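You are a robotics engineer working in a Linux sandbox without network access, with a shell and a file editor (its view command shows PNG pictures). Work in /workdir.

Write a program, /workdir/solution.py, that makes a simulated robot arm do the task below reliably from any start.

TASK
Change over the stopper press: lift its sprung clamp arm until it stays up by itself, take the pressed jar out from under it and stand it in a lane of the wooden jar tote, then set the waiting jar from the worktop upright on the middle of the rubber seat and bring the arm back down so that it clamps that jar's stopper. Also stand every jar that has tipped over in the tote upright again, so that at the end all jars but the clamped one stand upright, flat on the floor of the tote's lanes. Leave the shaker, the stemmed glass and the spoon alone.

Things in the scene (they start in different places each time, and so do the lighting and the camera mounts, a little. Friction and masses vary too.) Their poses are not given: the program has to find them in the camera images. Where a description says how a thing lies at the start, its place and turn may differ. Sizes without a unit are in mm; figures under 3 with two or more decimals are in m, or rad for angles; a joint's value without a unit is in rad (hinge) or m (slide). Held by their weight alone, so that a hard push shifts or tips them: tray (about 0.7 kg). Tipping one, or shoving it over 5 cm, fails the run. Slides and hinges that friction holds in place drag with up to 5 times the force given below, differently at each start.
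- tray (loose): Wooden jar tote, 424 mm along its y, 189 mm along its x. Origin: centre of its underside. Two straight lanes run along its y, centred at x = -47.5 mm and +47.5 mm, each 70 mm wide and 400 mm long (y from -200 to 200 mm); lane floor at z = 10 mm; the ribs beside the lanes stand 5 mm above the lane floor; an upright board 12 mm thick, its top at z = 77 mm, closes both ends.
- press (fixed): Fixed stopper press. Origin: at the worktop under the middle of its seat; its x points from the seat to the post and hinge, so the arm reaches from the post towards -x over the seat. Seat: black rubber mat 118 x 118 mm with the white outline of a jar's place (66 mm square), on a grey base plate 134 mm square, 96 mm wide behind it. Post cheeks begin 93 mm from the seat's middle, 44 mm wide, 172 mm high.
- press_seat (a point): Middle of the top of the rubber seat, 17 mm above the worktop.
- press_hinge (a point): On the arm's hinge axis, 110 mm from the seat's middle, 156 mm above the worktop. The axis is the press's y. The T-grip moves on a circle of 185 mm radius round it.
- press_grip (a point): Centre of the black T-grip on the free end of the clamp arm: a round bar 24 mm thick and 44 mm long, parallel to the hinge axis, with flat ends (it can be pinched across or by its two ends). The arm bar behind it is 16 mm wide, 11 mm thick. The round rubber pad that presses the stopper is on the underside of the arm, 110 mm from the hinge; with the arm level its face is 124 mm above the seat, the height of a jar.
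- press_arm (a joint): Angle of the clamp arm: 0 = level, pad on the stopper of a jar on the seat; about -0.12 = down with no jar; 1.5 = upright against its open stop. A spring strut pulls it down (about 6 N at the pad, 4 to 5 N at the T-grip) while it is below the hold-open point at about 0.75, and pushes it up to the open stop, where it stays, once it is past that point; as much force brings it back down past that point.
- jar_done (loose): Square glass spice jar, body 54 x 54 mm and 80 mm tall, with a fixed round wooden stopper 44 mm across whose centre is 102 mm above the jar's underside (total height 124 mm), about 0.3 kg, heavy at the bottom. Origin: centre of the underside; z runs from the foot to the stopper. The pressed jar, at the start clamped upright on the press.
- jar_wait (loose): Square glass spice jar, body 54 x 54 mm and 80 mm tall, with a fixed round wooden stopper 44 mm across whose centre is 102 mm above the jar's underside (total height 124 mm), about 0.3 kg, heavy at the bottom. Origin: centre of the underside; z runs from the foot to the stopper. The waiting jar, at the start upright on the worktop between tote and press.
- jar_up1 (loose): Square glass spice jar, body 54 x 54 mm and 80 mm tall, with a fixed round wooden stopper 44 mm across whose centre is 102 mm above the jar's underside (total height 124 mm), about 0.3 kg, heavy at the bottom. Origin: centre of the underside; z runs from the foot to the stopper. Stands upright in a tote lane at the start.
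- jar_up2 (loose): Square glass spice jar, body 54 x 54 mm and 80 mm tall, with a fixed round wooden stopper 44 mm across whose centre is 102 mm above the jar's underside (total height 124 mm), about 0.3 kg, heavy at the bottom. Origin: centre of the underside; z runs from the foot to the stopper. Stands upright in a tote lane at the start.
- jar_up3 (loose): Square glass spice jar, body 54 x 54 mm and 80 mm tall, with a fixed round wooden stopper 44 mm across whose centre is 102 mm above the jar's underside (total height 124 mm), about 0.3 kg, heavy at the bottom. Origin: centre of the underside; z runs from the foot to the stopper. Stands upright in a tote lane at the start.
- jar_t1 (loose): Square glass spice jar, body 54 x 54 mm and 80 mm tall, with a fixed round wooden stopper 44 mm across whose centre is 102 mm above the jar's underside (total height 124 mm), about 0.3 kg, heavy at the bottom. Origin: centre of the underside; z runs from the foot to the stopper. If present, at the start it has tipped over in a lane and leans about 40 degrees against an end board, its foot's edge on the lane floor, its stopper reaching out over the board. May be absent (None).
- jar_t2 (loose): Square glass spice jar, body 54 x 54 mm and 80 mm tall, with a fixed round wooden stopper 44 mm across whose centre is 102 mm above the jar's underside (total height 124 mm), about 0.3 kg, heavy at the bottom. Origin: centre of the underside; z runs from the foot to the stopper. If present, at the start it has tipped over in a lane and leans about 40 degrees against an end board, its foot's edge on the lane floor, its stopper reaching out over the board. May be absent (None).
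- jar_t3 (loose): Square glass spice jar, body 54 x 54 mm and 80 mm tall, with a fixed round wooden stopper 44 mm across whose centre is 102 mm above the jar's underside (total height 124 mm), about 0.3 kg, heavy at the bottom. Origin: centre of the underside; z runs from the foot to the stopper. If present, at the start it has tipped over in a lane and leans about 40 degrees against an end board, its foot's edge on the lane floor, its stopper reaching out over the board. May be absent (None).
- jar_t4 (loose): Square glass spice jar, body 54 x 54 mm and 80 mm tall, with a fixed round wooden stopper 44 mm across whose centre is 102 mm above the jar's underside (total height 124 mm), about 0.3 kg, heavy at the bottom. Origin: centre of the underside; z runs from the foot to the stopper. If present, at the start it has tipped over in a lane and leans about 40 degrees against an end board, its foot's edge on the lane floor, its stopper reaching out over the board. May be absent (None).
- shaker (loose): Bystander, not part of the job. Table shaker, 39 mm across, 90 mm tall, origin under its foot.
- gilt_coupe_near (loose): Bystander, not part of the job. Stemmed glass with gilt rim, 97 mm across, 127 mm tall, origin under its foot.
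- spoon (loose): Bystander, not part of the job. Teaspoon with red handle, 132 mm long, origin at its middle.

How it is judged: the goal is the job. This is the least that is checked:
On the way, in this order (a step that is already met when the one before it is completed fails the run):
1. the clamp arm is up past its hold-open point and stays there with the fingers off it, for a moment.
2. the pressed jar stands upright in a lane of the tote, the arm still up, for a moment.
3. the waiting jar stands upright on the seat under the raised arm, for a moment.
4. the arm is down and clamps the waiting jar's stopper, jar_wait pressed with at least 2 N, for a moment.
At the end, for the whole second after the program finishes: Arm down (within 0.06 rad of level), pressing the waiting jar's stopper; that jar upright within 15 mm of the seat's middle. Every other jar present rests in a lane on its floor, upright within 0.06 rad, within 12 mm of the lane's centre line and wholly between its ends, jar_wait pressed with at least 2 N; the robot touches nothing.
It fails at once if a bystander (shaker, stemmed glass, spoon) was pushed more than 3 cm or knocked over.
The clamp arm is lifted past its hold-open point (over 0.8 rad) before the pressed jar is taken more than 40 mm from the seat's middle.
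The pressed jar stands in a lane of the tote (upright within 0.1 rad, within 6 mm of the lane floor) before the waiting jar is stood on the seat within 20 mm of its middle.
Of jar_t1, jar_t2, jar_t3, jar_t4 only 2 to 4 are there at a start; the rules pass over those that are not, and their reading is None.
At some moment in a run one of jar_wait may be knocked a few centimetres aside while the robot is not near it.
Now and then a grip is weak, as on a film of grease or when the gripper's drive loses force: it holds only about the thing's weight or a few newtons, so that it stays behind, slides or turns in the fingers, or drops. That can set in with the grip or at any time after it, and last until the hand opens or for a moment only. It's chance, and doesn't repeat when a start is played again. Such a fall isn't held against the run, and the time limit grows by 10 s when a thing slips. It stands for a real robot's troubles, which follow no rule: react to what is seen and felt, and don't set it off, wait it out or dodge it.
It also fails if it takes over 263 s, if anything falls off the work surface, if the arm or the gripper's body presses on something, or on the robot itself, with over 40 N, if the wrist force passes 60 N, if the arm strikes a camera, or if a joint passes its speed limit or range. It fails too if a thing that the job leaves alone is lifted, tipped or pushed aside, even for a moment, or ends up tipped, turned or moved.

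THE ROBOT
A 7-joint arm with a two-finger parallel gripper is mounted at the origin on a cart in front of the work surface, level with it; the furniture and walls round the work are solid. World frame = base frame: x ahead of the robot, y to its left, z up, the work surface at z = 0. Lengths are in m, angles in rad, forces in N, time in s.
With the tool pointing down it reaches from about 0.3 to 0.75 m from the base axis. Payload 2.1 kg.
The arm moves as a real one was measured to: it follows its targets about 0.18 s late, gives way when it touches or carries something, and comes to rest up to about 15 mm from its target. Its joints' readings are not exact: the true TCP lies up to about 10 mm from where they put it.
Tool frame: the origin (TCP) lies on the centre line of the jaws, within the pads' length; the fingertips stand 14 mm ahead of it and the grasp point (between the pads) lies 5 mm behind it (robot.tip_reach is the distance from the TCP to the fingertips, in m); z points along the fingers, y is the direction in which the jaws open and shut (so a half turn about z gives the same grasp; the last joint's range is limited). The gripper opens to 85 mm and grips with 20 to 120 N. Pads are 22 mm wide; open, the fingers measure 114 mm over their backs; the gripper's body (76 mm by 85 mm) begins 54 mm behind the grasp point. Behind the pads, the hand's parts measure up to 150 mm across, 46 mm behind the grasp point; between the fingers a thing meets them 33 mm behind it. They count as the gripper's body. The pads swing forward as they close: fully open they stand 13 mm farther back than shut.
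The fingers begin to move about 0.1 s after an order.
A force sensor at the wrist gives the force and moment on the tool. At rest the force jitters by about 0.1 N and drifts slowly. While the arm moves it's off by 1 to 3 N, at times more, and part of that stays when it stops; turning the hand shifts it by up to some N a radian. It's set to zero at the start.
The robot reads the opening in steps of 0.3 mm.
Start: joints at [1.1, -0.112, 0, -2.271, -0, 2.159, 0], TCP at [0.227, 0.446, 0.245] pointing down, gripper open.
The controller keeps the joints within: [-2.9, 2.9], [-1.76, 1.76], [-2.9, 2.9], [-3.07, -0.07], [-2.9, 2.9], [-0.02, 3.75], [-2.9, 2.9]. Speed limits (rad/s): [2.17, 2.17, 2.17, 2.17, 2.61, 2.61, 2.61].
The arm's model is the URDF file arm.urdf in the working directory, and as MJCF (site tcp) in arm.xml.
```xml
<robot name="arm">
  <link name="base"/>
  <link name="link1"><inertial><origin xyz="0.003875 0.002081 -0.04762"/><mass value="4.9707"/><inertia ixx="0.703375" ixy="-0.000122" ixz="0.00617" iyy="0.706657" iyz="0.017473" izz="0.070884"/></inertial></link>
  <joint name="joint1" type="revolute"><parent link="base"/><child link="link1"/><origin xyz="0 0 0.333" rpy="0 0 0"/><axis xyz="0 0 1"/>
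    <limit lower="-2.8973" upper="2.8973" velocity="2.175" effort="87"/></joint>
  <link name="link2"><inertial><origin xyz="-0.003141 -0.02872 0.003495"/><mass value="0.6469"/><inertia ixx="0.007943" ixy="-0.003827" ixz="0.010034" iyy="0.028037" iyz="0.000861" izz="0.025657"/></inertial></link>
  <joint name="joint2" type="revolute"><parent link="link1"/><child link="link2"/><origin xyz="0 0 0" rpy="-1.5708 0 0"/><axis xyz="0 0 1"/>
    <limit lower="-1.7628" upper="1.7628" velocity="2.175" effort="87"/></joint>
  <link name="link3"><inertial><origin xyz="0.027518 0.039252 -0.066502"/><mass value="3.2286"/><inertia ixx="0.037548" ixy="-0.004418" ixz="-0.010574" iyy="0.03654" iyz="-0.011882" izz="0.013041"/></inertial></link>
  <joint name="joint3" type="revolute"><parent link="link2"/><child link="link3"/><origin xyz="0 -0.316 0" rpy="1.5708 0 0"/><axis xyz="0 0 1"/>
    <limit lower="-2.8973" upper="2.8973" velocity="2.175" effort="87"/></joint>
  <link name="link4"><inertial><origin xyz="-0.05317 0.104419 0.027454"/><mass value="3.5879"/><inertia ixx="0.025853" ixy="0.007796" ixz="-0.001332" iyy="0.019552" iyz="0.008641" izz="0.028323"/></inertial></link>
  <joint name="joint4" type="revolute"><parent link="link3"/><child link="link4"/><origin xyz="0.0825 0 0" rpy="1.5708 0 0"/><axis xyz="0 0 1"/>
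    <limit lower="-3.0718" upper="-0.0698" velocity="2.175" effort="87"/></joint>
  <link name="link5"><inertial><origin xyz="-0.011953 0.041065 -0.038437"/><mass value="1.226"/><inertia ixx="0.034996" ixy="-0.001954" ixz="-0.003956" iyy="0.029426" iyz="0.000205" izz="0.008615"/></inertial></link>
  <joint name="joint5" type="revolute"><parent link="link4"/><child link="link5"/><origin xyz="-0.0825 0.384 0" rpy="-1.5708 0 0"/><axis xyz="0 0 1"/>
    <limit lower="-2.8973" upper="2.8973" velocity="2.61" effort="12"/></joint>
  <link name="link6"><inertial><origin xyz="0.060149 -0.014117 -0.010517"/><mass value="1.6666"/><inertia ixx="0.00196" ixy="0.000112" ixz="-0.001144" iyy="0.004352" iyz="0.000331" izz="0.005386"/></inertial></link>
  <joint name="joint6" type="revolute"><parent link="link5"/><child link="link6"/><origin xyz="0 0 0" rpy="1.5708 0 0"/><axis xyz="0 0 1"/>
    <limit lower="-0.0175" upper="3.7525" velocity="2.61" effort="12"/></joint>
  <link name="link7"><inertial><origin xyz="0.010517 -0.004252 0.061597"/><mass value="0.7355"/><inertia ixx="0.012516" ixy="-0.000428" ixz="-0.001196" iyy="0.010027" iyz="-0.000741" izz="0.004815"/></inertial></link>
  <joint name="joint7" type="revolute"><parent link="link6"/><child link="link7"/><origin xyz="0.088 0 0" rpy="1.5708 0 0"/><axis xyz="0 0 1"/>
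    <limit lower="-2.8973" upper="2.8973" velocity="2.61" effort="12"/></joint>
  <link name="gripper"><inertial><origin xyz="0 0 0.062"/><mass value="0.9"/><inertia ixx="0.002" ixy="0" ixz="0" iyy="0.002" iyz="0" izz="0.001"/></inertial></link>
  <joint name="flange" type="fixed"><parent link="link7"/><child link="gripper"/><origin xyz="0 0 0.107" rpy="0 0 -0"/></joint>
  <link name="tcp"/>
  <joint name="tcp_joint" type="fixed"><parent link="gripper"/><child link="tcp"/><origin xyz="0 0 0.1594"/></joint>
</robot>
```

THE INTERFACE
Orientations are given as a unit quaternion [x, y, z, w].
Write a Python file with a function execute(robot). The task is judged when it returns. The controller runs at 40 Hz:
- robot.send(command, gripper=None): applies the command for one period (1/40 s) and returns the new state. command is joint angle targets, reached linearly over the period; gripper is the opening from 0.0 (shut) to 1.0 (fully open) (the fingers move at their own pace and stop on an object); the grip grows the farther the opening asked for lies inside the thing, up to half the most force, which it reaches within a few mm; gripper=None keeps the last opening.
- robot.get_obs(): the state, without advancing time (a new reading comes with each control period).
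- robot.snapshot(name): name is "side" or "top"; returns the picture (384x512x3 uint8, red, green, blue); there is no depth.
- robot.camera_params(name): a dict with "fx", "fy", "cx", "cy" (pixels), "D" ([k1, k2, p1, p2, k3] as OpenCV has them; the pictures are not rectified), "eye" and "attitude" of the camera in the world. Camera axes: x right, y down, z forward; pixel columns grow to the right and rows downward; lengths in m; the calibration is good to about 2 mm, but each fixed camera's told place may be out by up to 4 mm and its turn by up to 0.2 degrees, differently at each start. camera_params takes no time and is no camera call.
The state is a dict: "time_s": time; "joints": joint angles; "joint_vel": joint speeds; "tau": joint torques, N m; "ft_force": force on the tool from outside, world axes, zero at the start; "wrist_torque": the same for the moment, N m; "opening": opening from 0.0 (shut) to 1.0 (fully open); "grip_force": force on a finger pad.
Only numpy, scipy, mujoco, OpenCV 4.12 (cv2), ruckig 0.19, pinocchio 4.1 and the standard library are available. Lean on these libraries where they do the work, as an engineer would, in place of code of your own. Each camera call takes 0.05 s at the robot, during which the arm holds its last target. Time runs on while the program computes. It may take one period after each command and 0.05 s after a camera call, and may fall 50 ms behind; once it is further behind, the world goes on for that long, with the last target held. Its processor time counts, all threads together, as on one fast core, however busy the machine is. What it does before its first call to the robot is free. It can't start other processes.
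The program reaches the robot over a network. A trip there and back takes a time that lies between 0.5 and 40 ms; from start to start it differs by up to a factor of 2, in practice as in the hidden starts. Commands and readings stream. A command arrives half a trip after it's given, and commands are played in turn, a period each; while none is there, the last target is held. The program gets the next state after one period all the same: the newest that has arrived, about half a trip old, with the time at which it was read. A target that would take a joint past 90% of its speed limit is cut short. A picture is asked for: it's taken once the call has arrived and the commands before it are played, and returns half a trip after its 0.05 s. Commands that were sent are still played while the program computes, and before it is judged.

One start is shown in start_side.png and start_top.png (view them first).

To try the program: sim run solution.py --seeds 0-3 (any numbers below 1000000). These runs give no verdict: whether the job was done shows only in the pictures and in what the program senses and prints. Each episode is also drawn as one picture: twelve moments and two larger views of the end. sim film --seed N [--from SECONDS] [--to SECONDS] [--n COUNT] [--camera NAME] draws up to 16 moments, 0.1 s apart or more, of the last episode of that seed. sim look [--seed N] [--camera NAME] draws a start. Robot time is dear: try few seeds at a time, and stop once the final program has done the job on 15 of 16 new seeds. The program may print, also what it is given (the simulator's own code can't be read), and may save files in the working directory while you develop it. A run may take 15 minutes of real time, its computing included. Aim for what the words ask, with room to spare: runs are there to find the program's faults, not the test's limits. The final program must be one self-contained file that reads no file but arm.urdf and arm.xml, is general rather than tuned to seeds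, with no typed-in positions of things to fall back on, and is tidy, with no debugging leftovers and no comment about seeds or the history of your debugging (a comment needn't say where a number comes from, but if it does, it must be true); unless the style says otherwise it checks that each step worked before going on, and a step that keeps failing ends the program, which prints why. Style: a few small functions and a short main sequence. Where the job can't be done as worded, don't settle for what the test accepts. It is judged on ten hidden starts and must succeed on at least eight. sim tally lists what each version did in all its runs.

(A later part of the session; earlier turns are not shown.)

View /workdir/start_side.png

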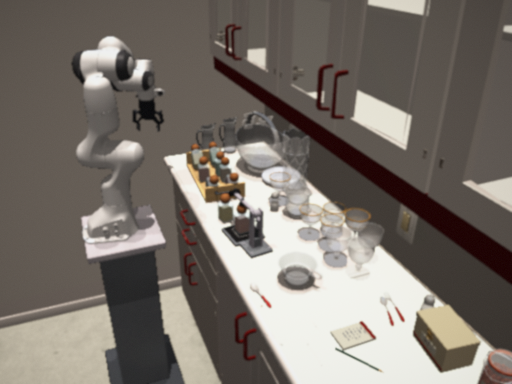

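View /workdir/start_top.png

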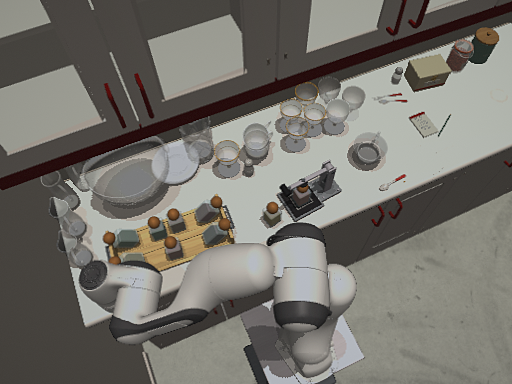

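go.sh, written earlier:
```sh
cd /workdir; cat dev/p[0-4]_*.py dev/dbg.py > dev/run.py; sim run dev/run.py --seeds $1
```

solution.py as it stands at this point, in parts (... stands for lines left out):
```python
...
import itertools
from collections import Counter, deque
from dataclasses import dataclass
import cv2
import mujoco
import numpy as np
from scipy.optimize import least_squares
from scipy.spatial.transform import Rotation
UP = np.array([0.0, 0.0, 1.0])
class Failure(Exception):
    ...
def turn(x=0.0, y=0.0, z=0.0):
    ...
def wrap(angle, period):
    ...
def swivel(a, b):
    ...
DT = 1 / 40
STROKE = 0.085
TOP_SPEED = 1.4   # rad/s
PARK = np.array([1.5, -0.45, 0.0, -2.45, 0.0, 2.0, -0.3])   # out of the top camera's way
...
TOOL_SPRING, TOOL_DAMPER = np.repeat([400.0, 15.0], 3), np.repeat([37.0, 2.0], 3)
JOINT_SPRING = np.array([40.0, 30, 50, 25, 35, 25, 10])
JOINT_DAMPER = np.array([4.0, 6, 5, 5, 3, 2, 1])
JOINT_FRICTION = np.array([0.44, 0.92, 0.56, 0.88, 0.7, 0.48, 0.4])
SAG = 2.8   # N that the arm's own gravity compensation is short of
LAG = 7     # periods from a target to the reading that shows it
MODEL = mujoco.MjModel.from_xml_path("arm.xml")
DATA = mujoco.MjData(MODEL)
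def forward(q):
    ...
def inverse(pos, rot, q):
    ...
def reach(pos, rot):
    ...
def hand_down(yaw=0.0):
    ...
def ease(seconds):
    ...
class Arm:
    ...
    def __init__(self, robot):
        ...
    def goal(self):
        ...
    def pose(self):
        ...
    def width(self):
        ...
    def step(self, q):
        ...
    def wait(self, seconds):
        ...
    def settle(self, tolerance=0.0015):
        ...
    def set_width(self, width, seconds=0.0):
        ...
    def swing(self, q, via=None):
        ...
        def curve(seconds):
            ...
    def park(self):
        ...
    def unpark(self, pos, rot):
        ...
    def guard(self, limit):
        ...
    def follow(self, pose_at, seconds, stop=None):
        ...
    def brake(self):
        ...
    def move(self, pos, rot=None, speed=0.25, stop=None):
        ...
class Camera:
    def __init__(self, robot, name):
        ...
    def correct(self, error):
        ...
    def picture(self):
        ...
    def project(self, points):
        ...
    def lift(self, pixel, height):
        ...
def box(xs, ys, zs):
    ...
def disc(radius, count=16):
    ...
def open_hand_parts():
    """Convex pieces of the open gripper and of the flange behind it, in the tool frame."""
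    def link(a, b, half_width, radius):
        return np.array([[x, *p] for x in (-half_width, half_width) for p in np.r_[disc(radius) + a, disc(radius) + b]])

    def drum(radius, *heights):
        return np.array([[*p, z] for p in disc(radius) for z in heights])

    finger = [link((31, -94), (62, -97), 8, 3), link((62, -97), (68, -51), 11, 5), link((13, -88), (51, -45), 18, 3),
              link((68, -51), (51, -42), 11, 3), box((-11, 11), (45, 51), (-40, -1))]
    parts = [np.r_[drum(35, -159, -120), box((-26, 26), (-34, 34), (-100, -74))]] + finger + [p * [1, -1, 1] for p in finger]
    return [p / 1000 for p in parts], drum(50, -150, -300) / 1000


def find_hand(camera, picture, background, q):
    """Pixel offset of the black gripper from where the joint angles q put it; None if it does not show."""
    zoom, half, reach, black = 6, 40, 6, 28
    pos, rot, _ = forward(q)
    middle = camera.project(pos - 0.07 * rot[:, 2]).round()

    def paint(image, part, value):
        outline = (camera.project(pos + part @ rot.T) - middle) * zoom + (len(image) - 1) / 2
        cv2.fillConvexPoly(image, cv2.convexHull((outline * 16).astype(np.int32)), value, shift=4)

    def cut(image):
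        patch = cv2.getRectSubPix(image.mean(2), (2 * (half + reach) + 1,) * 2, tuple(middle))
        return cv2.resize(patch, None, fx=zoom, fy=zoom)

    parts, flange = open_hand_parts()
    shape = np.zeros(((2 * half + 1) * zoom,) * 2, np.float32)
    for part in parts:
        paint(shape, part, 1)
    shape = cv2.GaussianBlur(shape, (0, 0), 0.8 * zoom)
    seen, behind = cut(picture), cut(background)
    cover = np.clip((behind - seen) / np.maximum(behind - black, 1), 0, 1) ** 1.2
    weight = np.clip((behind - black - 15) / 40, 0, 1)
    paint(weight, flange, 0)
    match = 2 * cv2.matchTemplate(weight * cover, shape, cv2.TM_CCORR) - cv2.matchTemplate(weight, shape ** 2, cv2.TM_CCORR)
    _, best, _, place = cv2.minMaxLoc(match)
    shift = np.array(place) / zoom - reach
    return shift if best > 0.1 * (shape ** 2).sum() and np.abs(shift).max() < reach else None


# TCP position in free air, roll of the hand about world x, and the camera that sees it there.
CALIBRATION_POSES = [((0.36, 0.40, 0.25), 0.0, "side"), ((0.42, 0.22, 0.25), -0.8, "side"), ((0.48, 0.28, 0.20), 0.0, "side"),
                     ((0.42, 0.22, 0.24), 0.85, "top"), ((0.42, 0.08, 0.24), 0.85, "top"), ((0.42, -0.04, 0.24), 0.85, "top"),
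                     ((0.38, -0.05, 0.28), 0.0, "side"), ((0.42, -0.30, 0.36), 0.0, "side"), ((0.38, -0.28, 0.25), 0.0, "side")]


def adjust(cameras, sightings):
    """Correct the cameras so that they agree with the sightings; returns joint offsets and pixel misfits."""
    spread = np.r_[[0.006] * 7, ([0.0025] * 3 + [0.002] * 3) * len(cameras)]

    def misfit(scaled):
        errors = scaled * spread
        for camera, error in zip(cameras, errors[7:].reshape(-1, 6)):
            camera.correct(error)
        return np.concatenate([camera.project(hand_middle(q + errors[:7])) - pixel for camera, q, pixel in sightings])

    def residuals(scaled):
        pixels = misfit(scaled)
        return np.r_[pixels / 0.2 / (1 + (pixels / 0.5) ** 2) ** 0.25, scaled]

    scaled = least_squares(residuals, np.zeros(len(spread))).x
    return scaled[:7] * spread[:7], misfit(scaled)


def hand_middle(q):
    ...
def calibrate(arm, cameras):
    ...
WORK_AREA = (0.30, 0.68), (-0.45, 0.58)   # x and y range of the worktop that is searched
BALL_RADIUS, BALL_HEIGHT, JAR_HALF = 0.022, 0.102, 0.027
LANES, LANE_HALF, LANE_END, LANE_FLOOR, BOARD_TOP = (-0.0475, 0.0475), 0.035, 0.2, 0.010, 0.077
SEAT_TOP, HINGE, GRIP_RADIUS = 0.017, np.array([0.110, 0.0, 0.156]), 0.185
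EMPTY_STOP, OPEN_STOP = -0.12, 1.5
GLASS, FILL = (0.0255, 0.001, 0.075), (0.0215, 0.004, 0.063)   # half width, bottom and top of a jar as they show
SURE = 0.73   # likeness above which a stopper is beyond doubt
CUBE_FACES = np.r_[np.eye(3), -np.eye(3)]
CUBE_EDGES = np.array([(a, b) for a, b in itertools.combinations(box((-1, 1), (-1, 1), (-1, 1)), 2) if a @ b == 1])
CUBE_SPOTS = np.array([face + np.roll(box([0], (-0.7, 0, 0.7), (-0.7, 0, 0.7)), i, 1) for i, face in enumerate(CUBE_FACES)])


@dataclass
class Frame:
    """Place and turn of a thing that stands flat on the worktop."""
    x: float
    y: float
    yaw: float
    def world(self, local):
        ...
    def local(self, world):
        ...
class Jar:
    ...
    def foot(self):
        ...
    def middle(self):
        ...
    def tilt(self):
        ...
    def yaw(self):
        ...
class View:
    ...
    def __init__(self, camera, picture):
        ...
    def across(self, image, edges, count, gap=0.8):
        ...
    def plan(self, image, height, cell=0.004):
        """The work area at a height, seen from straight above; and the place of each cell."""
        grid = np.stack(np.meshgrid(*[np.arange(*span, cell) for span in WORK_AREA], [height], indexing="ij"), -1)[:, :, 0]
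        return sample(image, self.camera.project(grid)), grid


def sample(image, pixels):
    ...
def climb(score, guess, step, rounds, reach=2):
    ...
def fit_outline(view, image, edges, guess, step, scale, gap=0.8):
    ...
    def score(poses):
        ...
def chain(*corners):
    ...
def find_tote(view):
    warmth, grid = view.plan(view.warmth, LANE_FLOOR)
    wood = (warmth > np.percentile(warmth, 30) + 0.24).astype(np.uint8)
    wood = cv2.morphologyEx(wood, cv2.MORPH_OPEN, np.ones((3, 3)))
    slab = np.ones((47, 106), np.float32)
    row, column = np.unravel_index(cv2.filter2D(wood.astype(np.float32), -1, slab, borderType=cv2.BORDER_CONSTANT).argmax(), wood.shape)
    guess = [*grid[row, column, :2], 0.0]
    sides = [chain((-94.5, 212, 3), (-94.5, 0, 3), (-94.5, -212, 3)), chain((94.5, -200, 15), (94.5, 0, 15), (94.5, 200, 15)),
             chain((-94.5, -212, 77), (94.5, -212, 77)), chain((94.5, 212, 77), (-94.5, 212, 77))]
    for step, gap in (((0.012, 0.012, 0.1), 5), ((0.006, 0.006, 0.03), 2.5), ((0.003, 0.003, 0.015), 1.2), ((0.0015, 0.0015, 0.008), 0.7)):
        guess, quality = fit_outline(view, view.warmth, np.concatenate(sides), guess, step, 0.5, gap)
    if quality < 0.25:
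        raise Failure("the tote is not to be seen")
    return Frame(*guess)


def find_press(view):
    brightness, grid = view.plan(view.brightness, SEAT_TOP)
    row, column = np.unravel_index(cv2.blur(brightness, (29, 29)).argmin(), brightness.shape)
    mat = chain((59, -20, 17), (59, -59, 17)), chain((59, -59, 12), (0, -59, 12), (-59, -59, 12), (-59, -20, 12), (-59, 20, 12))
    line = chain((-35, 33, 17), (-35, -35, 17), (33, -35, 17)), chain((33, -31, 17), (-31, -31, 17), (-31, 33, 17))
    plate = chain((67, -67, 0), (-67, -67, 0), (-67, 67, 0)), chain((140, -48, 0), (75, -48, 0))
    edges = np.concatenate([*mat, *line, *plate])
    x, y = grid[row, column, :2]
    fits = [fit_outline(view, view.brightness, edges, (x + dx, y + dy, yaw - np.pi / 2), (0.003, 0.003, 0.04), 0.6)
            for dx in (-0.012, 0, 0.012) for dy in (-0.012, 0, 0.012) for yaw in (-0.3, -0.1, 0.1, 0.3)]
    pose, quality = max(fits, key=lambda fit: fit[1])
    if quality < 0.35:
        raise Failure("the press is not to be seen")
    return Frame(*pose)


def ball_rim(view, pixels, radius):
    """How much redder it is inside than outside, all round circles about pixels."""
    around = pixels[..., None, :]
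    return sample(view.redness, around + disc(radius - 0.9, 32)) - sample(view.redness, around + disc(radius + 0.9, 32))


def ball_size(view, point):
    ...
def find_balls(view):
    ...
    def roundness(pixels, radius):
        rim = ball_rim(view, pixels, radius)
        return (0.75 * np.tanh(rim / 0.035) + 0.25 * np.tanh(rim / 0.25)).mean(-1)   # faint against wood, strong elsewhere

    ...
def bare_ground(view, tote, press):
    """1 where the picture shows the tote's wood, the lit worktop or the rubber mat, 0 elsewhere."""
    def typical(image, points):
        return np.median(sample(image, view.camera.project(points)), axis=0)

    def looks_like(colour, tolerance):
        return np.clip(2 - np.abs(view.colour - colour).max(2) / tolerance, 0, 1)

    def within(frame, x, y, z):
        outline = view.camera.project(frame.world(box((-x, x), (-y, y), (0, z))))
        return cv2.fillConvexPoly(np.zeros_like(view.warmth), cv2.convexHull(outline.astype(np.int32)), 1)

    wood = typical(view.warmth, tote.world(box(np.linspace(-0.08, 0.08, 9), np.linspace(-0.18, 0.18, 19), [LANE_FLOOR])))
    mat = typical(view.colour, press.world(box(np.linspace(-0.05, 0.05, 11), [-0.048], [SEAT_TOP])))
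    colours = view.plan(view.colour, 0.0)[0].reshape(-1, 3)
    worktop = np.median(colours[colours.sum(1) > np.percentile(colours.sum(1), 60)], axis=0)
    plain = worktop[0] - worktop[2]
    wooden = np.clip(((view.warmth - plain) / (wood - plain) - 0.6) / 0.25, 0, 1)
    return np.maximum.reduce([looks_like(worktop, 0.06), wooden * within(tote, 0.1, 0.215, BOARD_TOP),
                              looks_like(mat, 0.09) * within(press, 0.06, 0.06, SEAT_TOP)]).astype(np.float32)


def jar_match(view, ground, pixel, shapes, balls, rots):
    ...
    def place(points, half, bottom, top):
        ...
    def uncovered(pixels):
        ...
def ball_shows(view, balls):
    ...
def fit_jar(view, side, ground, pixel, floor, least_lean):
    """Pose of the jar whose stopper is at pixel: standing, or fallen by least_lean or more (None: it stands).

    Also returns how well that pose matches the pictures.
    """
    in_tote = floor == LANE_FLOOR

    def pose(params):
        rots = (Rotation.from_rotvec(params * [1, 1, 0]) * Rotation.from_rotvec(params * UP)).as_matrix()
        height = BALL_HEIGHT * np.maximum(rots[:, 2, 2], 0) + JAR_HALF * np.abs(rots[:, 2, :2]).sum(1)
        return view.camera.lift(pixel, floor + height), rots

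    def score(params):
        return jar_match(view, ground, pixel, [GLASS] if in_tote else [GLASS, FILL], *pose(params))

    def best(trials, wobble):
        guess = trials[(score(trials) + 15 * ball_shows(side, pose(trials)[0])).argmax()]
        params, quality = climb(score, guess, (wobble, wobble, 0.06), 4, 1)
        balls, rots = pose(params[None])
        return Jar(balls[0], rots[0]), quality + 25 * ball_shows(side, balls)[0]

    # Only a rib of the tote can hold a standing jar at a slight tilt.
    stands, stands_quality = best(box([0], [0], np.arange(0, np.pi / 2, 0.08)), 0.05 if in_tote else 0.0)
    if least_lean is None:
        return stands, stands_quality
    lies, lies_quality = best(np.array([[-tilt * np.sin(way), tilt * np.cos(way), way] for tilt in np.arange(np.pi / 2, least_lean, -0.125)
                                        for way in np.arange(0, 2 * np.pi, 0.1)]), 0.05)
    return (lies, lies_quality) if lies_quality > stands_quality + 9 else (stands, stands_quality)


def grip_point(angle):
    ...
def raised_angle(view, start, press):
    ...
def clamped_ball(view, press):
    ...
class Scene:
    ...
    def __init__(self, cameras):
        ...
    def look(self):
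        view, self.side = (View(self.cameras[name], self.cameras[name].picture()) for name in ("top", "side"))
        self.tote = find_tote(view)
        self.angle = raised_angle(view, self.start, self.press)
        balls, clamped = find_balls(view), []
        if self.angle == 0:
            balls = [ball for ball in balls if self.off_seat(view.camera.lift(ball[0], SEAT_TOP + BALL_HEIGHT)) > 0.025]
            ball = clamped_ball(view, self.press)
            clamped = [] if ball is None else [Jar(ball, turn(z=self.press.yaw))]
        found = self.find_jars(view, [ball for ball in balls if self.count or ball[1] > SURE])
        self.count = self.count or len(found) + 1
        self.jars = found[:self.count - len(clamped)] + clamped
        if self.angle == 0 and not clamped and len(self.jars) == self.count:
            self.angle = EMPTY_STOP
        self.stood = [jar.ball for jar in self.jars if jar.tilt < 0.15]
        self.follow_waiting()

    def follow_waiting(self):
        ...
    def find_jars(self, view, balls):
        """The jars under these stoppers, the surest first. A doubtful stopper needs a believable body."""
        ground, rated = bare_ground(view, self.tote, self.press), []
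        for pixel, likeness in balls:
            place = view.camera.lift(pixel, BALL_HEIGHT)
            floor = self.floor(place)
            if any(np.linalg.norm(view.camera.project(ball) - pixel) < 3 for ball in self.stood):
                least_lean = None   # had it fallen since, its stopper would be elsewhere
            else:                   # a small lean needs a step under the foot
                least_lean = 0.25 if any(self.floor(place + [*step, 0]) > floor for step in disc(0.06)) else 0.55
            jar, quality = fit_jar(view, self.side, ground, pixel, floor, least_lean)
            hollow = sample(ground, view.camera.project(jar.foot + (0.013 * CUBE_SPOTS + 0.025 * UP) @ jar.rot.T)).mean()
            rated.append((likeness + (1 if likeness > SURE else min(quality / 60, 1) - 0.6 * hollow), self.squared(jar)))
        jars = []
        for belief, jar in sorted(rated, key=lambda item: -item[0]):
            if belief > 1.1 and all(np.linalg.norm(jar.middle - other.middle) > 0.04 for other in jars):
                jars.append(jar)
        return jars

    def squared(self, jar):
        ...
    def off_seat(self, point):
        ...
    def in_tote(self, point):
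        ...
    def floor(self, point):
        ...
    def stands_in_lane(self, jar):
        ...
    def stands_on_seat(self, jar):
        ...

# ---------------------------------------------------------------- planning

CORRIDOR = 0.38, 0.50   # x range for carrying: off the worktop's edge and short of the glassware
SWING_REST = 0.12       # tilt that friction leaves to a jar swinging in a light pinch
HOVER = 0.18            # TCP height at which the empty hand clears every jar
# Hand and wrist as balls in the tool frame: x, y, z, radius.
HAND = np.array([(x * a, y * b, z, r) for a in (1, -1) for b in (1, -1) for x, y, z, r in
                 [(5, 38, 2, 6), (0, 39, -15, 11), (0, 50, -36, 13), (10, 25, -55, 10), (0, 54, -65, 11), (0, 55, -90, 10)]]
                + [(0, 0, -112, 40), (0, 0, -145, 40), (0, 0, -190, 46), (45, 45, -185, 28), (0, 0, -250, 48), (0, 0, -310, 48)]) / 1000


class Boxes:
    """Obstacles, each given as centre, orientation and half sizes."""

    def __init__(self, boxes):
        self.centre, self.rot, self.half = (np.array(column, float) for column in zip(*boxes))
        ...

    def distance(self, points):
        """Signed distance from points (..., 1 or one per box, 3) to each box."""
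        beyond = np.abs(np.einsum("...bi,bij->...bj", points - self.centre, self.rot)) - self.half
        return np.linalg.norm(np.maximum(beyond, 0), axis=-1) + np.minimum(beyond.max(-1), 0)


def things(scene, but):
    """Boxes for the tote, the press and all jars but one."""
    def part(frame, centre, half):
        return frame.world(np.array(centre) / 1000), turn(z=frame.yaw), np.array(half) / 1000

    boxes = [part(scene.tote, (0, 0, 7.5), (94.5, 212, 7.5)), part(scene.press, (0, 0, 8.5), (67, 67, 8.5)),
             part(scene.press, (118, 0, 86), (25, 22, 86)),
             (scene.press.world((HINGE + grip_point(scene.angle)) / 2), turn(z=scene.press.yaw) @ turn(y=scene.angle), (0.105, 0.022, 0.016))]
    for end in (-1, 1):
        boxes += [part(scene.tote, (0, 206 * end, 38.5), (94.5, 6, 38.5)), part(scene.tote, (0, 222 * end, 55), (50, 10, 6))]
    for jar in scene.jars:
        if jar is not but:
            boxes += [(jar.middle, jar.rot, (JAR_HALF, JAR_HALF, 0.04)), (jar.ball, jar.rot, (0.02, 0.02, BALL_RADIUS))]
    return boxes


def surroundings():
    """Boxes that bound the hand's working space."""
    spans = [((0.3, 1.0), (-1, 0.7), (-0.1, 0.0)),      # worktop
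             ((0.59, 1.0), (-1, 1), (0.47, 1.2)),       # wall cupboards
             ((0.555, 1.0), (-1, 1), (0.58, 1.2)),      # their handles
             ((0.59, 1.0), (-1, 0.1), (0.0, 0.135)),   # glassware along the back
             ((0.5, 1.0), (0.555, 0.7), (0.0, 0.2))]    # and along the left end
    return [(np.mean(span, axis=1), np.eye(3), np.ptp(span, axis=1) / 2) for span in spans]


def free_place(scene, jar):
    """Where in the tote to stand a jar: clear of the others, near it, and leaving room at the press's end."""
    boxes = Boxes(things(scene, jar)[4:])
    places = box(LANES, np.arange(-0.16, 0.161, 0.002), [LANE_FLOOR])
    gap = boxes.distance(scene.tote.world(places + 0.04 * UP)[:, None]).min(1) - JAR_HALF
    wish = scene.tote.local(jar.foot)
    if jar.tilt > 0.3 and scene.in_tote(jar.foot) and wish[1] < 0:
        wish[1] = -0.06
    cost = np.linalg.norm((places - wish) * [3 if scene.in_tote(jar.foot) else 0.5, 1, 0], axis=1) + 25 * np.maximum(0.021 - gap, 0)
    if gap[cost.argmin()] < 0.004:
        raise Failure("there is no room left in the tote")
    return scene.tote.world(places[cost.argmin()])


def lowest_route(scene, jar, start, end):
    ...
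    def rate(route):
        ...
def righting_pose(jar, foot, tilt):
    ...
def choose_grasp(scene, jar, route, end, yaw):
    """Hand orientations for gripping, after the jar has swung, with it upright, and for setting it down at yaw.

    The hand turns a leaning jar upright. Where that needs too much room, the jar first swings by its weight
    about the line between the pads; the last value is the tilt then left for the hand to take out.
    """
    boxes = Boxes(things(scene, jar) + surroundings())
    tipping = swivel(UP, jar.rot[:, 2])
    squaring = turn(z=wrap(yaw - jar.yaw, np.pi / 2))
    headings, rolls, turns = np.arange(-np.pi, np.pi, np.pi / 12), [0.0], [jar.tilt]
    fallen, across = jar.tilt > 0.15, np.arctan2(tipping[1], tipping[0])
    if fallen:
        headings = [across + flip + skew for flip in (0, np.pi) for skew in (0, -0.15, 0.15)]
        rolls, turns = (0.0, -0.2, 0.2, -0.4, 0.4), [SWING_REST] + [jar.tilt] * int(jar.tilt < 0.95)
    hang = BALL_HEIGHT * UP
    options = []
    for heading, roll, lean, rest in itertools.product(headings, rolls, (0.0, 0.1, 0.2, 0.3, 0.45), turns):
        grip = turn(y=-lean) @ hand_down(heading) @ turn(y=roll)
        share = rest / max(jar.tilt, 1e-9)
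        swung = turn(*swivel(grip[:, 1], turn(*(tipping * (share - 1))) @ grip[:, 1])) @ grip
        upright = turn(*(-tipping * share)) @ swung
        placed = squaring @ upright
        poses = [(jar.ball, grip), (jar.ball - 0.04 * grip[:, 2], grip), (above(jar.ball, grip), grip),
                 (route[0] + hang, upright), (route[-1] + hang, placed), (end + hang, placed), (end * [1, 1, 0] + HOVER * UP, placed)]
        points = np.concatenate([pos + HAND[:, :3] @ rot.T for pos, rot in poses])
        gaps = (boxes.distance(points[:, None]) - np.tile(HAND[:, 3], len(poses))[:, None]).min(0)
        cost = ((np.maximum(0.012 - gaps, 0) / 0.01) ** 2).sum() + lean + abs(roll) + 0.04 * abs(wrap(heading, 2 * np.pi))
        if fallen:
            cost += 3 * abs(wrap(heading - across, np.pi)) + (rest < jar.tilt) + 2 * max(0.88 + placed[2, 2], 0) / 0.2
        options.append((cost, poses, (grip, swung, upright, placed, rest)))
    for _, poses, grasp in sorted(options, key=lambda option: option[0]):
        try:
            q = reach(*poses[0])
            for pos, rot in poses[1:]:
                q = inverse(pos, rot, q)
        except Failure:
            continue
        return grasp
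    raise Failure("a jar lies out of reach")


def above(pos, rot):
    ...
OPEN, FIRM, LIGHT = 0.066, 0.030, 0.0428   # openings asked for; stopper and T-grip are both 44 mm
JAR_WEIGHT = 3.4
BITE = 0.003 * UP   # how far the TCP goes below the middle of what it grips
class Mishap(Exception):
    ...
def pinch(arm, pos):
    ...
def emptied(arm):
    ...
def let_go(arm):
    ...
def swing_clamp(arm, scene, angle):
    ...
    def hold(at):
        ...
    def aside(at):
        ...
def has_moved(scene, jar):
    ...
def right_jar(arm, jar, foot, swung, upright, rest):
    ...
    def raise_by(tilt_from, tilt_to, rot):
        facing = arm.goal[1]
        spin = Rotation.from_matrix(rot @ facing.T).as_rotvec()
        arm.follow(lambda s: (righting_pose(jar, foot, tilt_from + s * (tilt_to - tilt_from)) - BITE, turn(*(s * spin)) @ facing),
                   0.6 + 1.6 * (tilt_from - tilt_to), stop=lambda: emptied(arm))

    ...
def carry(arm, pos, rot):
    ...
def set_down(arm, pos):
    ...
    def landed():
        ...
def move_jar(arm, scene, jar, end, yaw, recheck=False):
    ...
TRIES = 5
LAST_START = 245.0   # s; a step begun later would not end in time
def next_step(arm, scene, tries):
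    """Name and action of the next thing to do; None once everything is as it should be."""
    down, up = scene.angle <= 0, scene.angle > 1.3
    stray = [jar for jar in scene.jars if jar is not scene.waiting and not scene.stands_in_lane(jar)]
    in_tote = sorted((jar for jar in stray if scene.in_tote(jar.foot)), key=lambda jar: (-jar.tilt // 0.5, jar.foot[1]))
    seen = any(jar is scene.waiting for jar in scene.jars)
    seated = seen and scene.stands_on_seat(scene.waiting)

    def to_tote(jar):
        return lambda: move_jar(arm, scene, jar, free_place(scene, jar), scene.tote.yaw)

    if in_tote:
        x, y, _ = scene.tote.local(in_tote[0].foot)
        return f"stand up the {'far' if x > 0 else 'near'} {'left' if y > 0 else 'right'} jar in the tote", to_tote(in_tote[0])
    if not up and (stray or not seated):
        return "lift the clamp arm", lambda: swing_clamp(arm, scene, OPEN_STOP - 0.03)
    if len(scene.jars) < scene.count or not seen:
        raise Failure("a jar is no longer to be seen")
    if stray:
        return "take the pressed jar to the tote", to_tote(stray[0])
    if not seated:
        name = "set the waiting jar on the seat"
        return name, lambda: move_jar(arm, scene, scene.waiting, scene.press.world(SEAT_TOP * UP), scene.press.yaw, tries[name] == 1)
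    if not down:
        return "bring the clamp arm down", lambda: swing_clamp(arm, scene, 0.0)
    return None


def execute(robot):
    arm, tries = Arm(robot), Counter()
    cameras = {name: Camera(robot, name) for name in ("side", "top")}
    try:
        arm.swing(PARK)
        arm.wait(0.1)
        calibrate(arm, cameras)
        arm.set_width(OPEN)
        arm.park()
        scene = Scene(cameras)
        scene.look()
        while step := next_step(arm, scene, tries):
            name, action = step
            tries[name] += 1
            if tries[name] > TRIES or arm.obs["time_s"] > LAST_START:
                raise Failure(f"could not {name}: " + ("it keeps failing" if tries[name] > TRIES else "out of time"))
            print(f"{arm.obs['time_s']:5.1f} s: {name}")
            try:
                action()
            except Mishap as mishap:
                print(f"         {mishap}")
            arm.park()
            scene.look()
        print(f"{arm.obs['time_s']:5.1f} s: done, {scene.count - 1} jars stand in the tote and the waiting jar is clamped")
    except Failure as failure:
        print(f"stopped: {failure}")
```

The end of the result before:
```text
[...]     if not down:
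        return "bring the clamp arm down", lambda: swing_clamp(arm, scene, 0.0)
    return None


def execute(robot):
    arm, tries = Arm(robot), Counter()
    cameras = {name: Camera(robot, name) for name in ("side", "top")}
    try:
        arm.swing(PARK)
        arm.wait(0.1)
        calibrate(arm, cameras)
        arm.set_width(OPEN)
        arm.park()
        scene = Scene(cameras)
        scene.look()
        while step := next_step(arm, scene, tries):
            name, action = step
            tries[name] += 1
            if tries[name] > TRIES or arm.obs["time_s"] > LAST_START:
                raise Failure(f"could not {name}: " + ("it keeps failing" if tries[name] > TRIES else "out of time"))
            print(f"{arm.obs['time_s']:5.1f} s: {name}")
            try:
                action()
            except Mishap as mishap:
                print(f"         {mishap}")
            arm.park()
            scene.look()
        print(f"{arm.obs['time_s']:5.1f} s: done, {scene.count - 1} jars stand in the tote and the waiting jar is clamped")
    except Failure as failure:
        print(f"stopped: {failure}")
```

```bash
cd /workdir && python - <<'E'
exec(open('dev/ed.py').read())
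f='dev/p4_act.py'
between(f,'def things(scene, but):','def surroundings():','''def part(frame, centre, half):
    """A box given in mm in a frame."""
    return frame.world(np.array(centre) / 1000), turn(z=frame.yaw), np.array(half) / 1000


def boards_and_jars(scene, but):
    """Boxes for the tote's ends and for all jars but one."""
    boxes = []
    for end in (-1, 1):
        boxes += [part(scene.tote, (0, 206 * end, 38.5), (94.5, 6, 38.5)),
                  part(scene.tote, (0, 222 * end, 55), (50, 10, 6))]
    for jar in scene.jars:
        if jar is not but:
            boxes += [(jar.middle, jar.rot, (JAR_HALF, JAR_HALF, 0.04)), (jar.ball, jar.rot, (0.02, 0.02, BALL_RADIUS))]
    return boxes


def things(scene, but):
    """Boxes for the tote, the press and all jars but one."""
    press = scene.press
    clamp = (press.world((HINGE + grip_point(scene.angle)) / 2), turn(z=press.yaw) @ turn(y=scene.angle),
             (0.105, 0.022, 0.016))
    return [part(scene.tote, (0, 0, 7.5), (94.5, 212, 7.5)), part(press, (0, 0, 8.5), (67, 67, 8.5)),
            part(press, (118, 0, 86), (25, 22, 86)), clamp] + boards_and_jars(scene, but)


''')
sub(f,('Boxes(things(scene, jar)[4:])','Boxes(boards_and_jars(scene, jar))'),
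('(0.0, 0.135)),   # glassware','(0.0, 0.135)),    # glassware'),
('''    cost = np.linalg.norm((places - wish) * [3 if scene.in_tote(jar.foot) else 0.5, 1, 0], axis=1) + 25 * np.maximum(0.021 - gap, 0)
''','''    lane_change = 3 if scene.in_tote(jar.foot) else 0.5
    cost = np.linalg.norm((places - wish) * [lane_change, 1, 0], axis=1) + 25 * np.maximum(0.021 - gap, 0)
'''),
('''HAND = np.array([(x * a, y * b, z, r) for a in (1, -1) for b in (1, -1) for x, y, z, r in
                 [(5, 38, 2, 6), (0, 39, -15, 11), (0, 50, -36, 13), (10, 25, -55, 10), (0, 54, -65, 11), (0, 55, -90, 10)]]
                + [(0, 0, -112, 40), (0, 0, -145, 40), (0, 0, -190, 46), (45, 45, -185, 28), (0, 0, -250, 48), (0, 0, -310, 48)]) / 1000
''','''FINGER = [(5, 38, 2, 6), (0, 39, -15, 11), (0, 50, -36, 13), (10, 25, -55, 10), (0, 54, -65, 11), (0, 55, -90, 10)]
WRIST = [(0, 0, -112, 40), (0, 0, -145, 40), (0, 0, -190, 46), (45, 45, -185, 28), (0, 0, -250, 48), (0, 0, -310, 48)]
HAND = np.array([(x * a, y * b, z, r) for a in (1, -1) for b in (1, -1) for x, y, z, r in FINGER] + WRIST) / 1000
'''),
('''                 (route[0] + hang, upright), (route[-1] + hang, placed), (end + hang, placed), (end * [1, 1, 0] + HOVER * UP, placed)]
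''','''                 (route[0] + hang, upright), (route[-1] + hang, placed), (end + hang, placed),
                 (end * [1, 1, 0] + HOVER * UP, placed)]
'''),
('''        cost = ((np.maximum(0.012 - gaps, 0) / 0.01) ** 2).sum() + lean + abs(roll) + 0.04 * abs(wrap(heading, 2 * np.pi))
''','''        crowding = ((np.maximum(0.012 - gaps, 0) / 0.01) ** 2).sum()
        cost = crowding + lean + abs(roll) + 0.04 * abs(wrap(heading, 2 * np.pi))
'''),
('''        arm.follow(lambda s: (righting_pose(jar, foot, tilt_from + s * (tilt_to - tilt_from)) - BITE, turn(*(s * spin)) @ facing),
''','''        arm.follow(lambda s: (righting_pose(jar, foot, tilt_from + s * (tilt_to - tilt_from)) - BITE,
                              turn(*(s * spin)) @ facing),
'''),
('''        return f"stand up the {'far' if x > 0 else 'near'} {'left' if y > 0 else 'right'} jar in the tote", to_tote(in_tote[0])
''','''        which = f"{'far' if x > 0 else 'near'} {'left' if y > 0 else 'right'}"
        return f"stand up the {which} jar in the tote", to_tote(in_tote[0])
'''),
('''        name = "set the waiting jar on the seat"
        return name, lambda: move_jar(arm, scene, scene.waiting, scene.press.world(SEAT_TOP * UP), scene.press.yaw, tries[name] == 1)
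''','''        name, seat = "set the waiting jar on the seat", scene.press.world(SEAT_TOP * UP)
        return name, lambda: move_jar(arm, scene, scene.waiting, seat, scene.press.yaw, recheck=tries[name] == 1)
'''),
('''        print(f"{arm.obs['time_s']:5.1f} s: done, {scene.count - 1} jars stand in the tote and the waiting jar is clamped")
''','''        print(f"{arm.obs['time_s']:5.1f} s: done, {scene.count - 1} jars stand in the tote, the waiting jar is clamped")
'''))
f='dev/p2_cal.py'
sub(f,('''    finger = [link((31, -94), (62, -97), 8, 3), link((62, -97), (68, -51), 11, 5), link((13, -88), (51, -45), 18, 3),
              link((68, -51), (51, -42), 11, 3), box((-11, 11), (45, 51), (-40, -1))]
    parts = [np.r_[drum(35, -159, -120), box((-26, 26), (-34, 34), (-100, -74))]] + finger + [p * [1, -1, 1] for p in finger]
''','''    finger = [link((31, -94), (62, -97), 8, 3), link((62, -97), (68, -51), 11, 5), link((13, -88), (51, -45), 18, 3),
              link((68, -51), (51, -42), 11, 3), box((-11, 11), (45, 51), (-40, -1))]
    body = np.r_[drum(35, -159, -120), box((-26, 26), (-34, 34), (-100, -74))]
    parts = [body] + finger + [p * [1, -1, 1] for p in finger]
'''),
('''    match = 2 * cv2.matchTemplate(weight * cover, shape, cv2.TM_CCORR) - cv2.matchTemplate(weight, shape ** 2, cv2.TM_CCORR)
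''','''    match = (2 * cv2.matchTemplate(weight * cover, shape, cv2.TM_CCORR)
             - cv2.matchTemplate(weight, shape ** 2, cv2.TM_CCORR))
'''))
between(f,'CALIBRATION_POSES = ','def adjust','''CALIBRATION_POSES = [
    ((0.36, 0.40, 0.25), 0.0, "side"), ((0.42, 0.22, 0.25), -0.8, "side"), ((0.48, 0.28, 0.20), 0.0, "side"),
    ((0.42, 0.22, 0.24), 0.85, "top"), ((0.42, 0.08, 0.24), 0.85, "top"), ((0.42, -0.04, 0.24), 0.85, "top"),
    ((0.38, -0.05, 0.28), 0.0, "side"), ((0.42, -0.30, 0.36), 0.0, "side"), ((0.38, -0.28, 0.25), 0.0, "side")]


''')
f='dev/p3_see.py'
sub(f,('''CUBE_SPOTS = np.array([face + np.roll(box([0], (-0.7, 0, 0.7), (-0.7, 0, 0.7)), i, 1) for i, face in enumerate(CUBE_FACES)])
''','''CUBE_SPOTS = np.array([face + np.roll(box([0], (-0.7, 0, 0.7), (-0.7, 0, 0.7)), i, 1)
                       for i, face in enumerate(CUBE_FACES)])
'''),
('''        grid = np.stack(np.meshgrid(*[np.arange(*span, cell) for span in WORK_AREA], [height], indexing="ij"), -1)[:, :, 0]
''','''        axes = [np.arange(*span, cell) for span in WORK_AREA]
        grid = np.stack(np.meshgrid(*axes, [height], indexing="ij"), -1)[:, :, 0]
'''),
('''    row, column = np.unravel_index(cv2.filter2D(wood.astype(np.float32), -1, slab, borderType=cv2.BORDER_CONSTANT).argmax(), wood.shape)
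''','''    overlap = cv2.filter2D(wood.astype(np.float32), -1, slab, borderType=cv2.BORDER_CONSTANT)
    row, column = np.unravel_index(overlap.argmax(), wood.shape)
'''),
('''    sides = [chain((-94.5, 212, 3), (-94.5, 0, 3), (-94.5, -212, 3)), chain((94.5, -200, 15), (94.5, 0, 15), (94.5, 200, 15)),
''','''    sides = [chain((-94.5, 212, 3), (-94.5, 0, 3), (-94.5, -212, 3)),
             chain((94.5, -200, 15), (94.5, 0, 15), (94.5, 200, 15)),
'''),
('''    for step, gap in (((0.012, 0.012, 0.1), 5), ((0.006, 0.006, 0.03), 2.5), ((0.003, 0.003, 0.015), 1.2), ((0.0015, 0.0015, 0.008), 0.7)):
        guess, quality = fit_outline(view, view.warmth, np.concatenate(sides), guess, step, 0.5, gap)
''','''    for shift, twist, gap in ((0.012, 0.1, 5), (0.006, 0.03, 2.5), (0.003, 0.015, 1.2), (0.0015, 0.008, 0.7)):
        guess, quality = fit_outline(view, view.warmth, np.concatenate(sides), guess, (shift, shift, twist), 0.5, gap)
'''),
('''    mat = chain((59, -20, 17), (59, -59, 17)), chain((59, -59, 12), (0, -59, 12), (-59, -59, 12), (-59, -20, 12), (-59, 20, 12))
    line = chain((-35, 33, 17), (-35, -35, 17), (33, -35, 17)), chain((33, -31, 17), (-31, -31, 17), (-31, 33, 17))
''','''    mat = (chain((59, -20, 17), (59, -59, 17)),
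           chain((59, -59, 12), (0, -59, 12), (-59, -59, 12), (-59, -20, 12), (-59, 20, 12)))
    line = chain((-35, 33, 17), (-35, -35, 17), (33, -35, 17)), chain((33, -31, 17), (-31, -31, 17), (-31, 33, 17))
'''),
('''    return sample(view.redness, around + disc(radius - 0.9, 32)) - sample(view.redness, around + disc(radius + 0.9, 32))
''','''    inside, outside = (sample(view.redness, around + disc(radius + gap, 32)) for gap in (-0.9, 0.9))
    return inside - outside
'''),
('''        rim = ball_rim(view, pixels, radius)
        return (0.75 * np.tanh(rim / 0.035) + 0.25 * np.tanh(rim / 0.25)).mean(-1)   # faint against wood, strong elsewhere
''','''        rim = ball_rim(view, pixels, radius)   # faint against wood, strong elsewhere
        return (0.75 * np.tanh(rim / 0.035) + 0.25 * np.tanh(rim / 0.25)).mean(-1)
'''),
('''    wood = typical(view.warmth, tote.world(box(np.linspace(-0.08, 0.08, 9), np.linspace(-0.18, 0.18, 19), [LANE_FLOOR])))
''','''    floor = box(np.linspace(-0.08, 0.08, 9), np.linspace(-0.18, 0.18, 19), [LANE_FLOOR])
    wood = typical(view.warmth, tote.world(floor))
'''),
('''    lies, lies_quality = best(np.array([[-tilt * np.sin(way), tilt * np.cos(way), way] for tilt in np.arange(np.pi / 2, least_lean, -0.125)
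''','''    lies, lies_quality = best(np.array([[-tilt * np.sin(way), tilt * np.cos(way), way]
                                        for tilt in np.arange(np.pi / 2, least_lean, -0.125)
'''),
('''            balls = [ball for ball in balls if self.off_seat(view.camera.lift(ball[0], SEAT_TOP + BALL_HEIGHT)) > 0.025]
''','''            balls = [b for b in balls if self.off_seat(view.camera.lift(b[0], SEAT_TOP + BALL_HEIGHT)) > 0.025]
'''),
('''            hollow = sample(ground, view.camera.project(jar.foot + (0.013 * CUBE_SPOTS + 0.025 * UP) @ jar.rot.T)).mean()
            rated.append((likeness + (1 if likeness > SURE else min(quality / 60, 1) - 0.6 * hollow), self.squared(jar)))
''','''            core = jar.foot + (0.013 * CUBE_SPOTS + 0.025 * UP) @ jar.rot.T
            hollow = sample(ground, view.camera.project(core)).mean()
            body = 1 if likeness > SURE else min(quality / 60, 1) - 0.6 * hollow
            rated.append((likeness + body, self.squared(jar)))
'''))
E
cat dev/p[0-4]_*.py > solution.py; awk 'length>120{print FILENAME": "FNR": "length}' solution.py; python -m pyflakes solution.py 2>&1 | head; sh dev/go.sh 40-41
```

```text
seed 40: ran (142.89 s, 2.52 s of it while the program computed)
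  peaks (forces smoothed over 0.04 s; joint_speed as a share of its limit): {'wrist_N': 11.12, 'joint_speed': 0.65}
    id 19321
    calibrated on 9 views, misfit 0.14 px
       a=0.00 n=8 T(508,226) N(-1,126,t0.76,y0.00) N(0,3,t0.02,y0.06) N(-2,-129,t0.71,y0.00) F(-3,126,t0.78,y0.00) F(-2,42,t0.03,y0.17) F(-4,-42,t0.02,y0.02) W(-157,49,t0.00,y0.08) D(2,3,t0.00,y0.00)
     19.7 s: stand up the near right jar in the tote
       a=0.00 n=8 T(508,227) N(-3,1,t0.01,y0.03) N(-4,-75,t0.01,y-0.02) F(-4,39,t0.03,y0.02) W(-195,51,t0.00,y-0.13)
     35.4 s: stand up the far left jar in the tote
       a=0.00 n=8 T(508,227) F(-0,129,t0.02,y0.11)
     50.4 s: stand up the near left jar in the tote
       a=0.00 n=8 T(508,227) N(-1,125,t0.01,y0.08)
     65.5 s: lift the clamp arm
       a=1.50 n=8 T(508,227) 
     80.8 s: take the pressed jar to the tote
       a=1.50 n=8 T(508,226) N(-4,-150,t0.01,y0.05)
     98.6 s: set the waiting jar on the seat
             the jar bumped into something
       a=1.50 n=8 T(508,227) W(-193,56,t0.00,y-0.14)
    108.9 s: set the waiting jar on the seat
       a=1.50 n=8 T(508,227) W(-1,-1,t0.00,y-0.01)
    125.5 s: bring the clamp arm down
       a=0.00 n=8 T(508,227) 
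    141.2 s: done, 7 jars stand in the tote, the waiting jar is clamped
    weak [46.2]
seed 41: ran (21.52 s, 0.4 s of it while the program computed)
  peaks (forces smoothed over 0.04 s; joint_speed as a share of its limit): {'wrist_N': 2.35, 'joint_speed': 0.65}
    id 20874
    calibrated on 9 views, misfit 0.14 px
    stopped: 0 jars seem to be waiting on the worktop
    weak []
2 run
```

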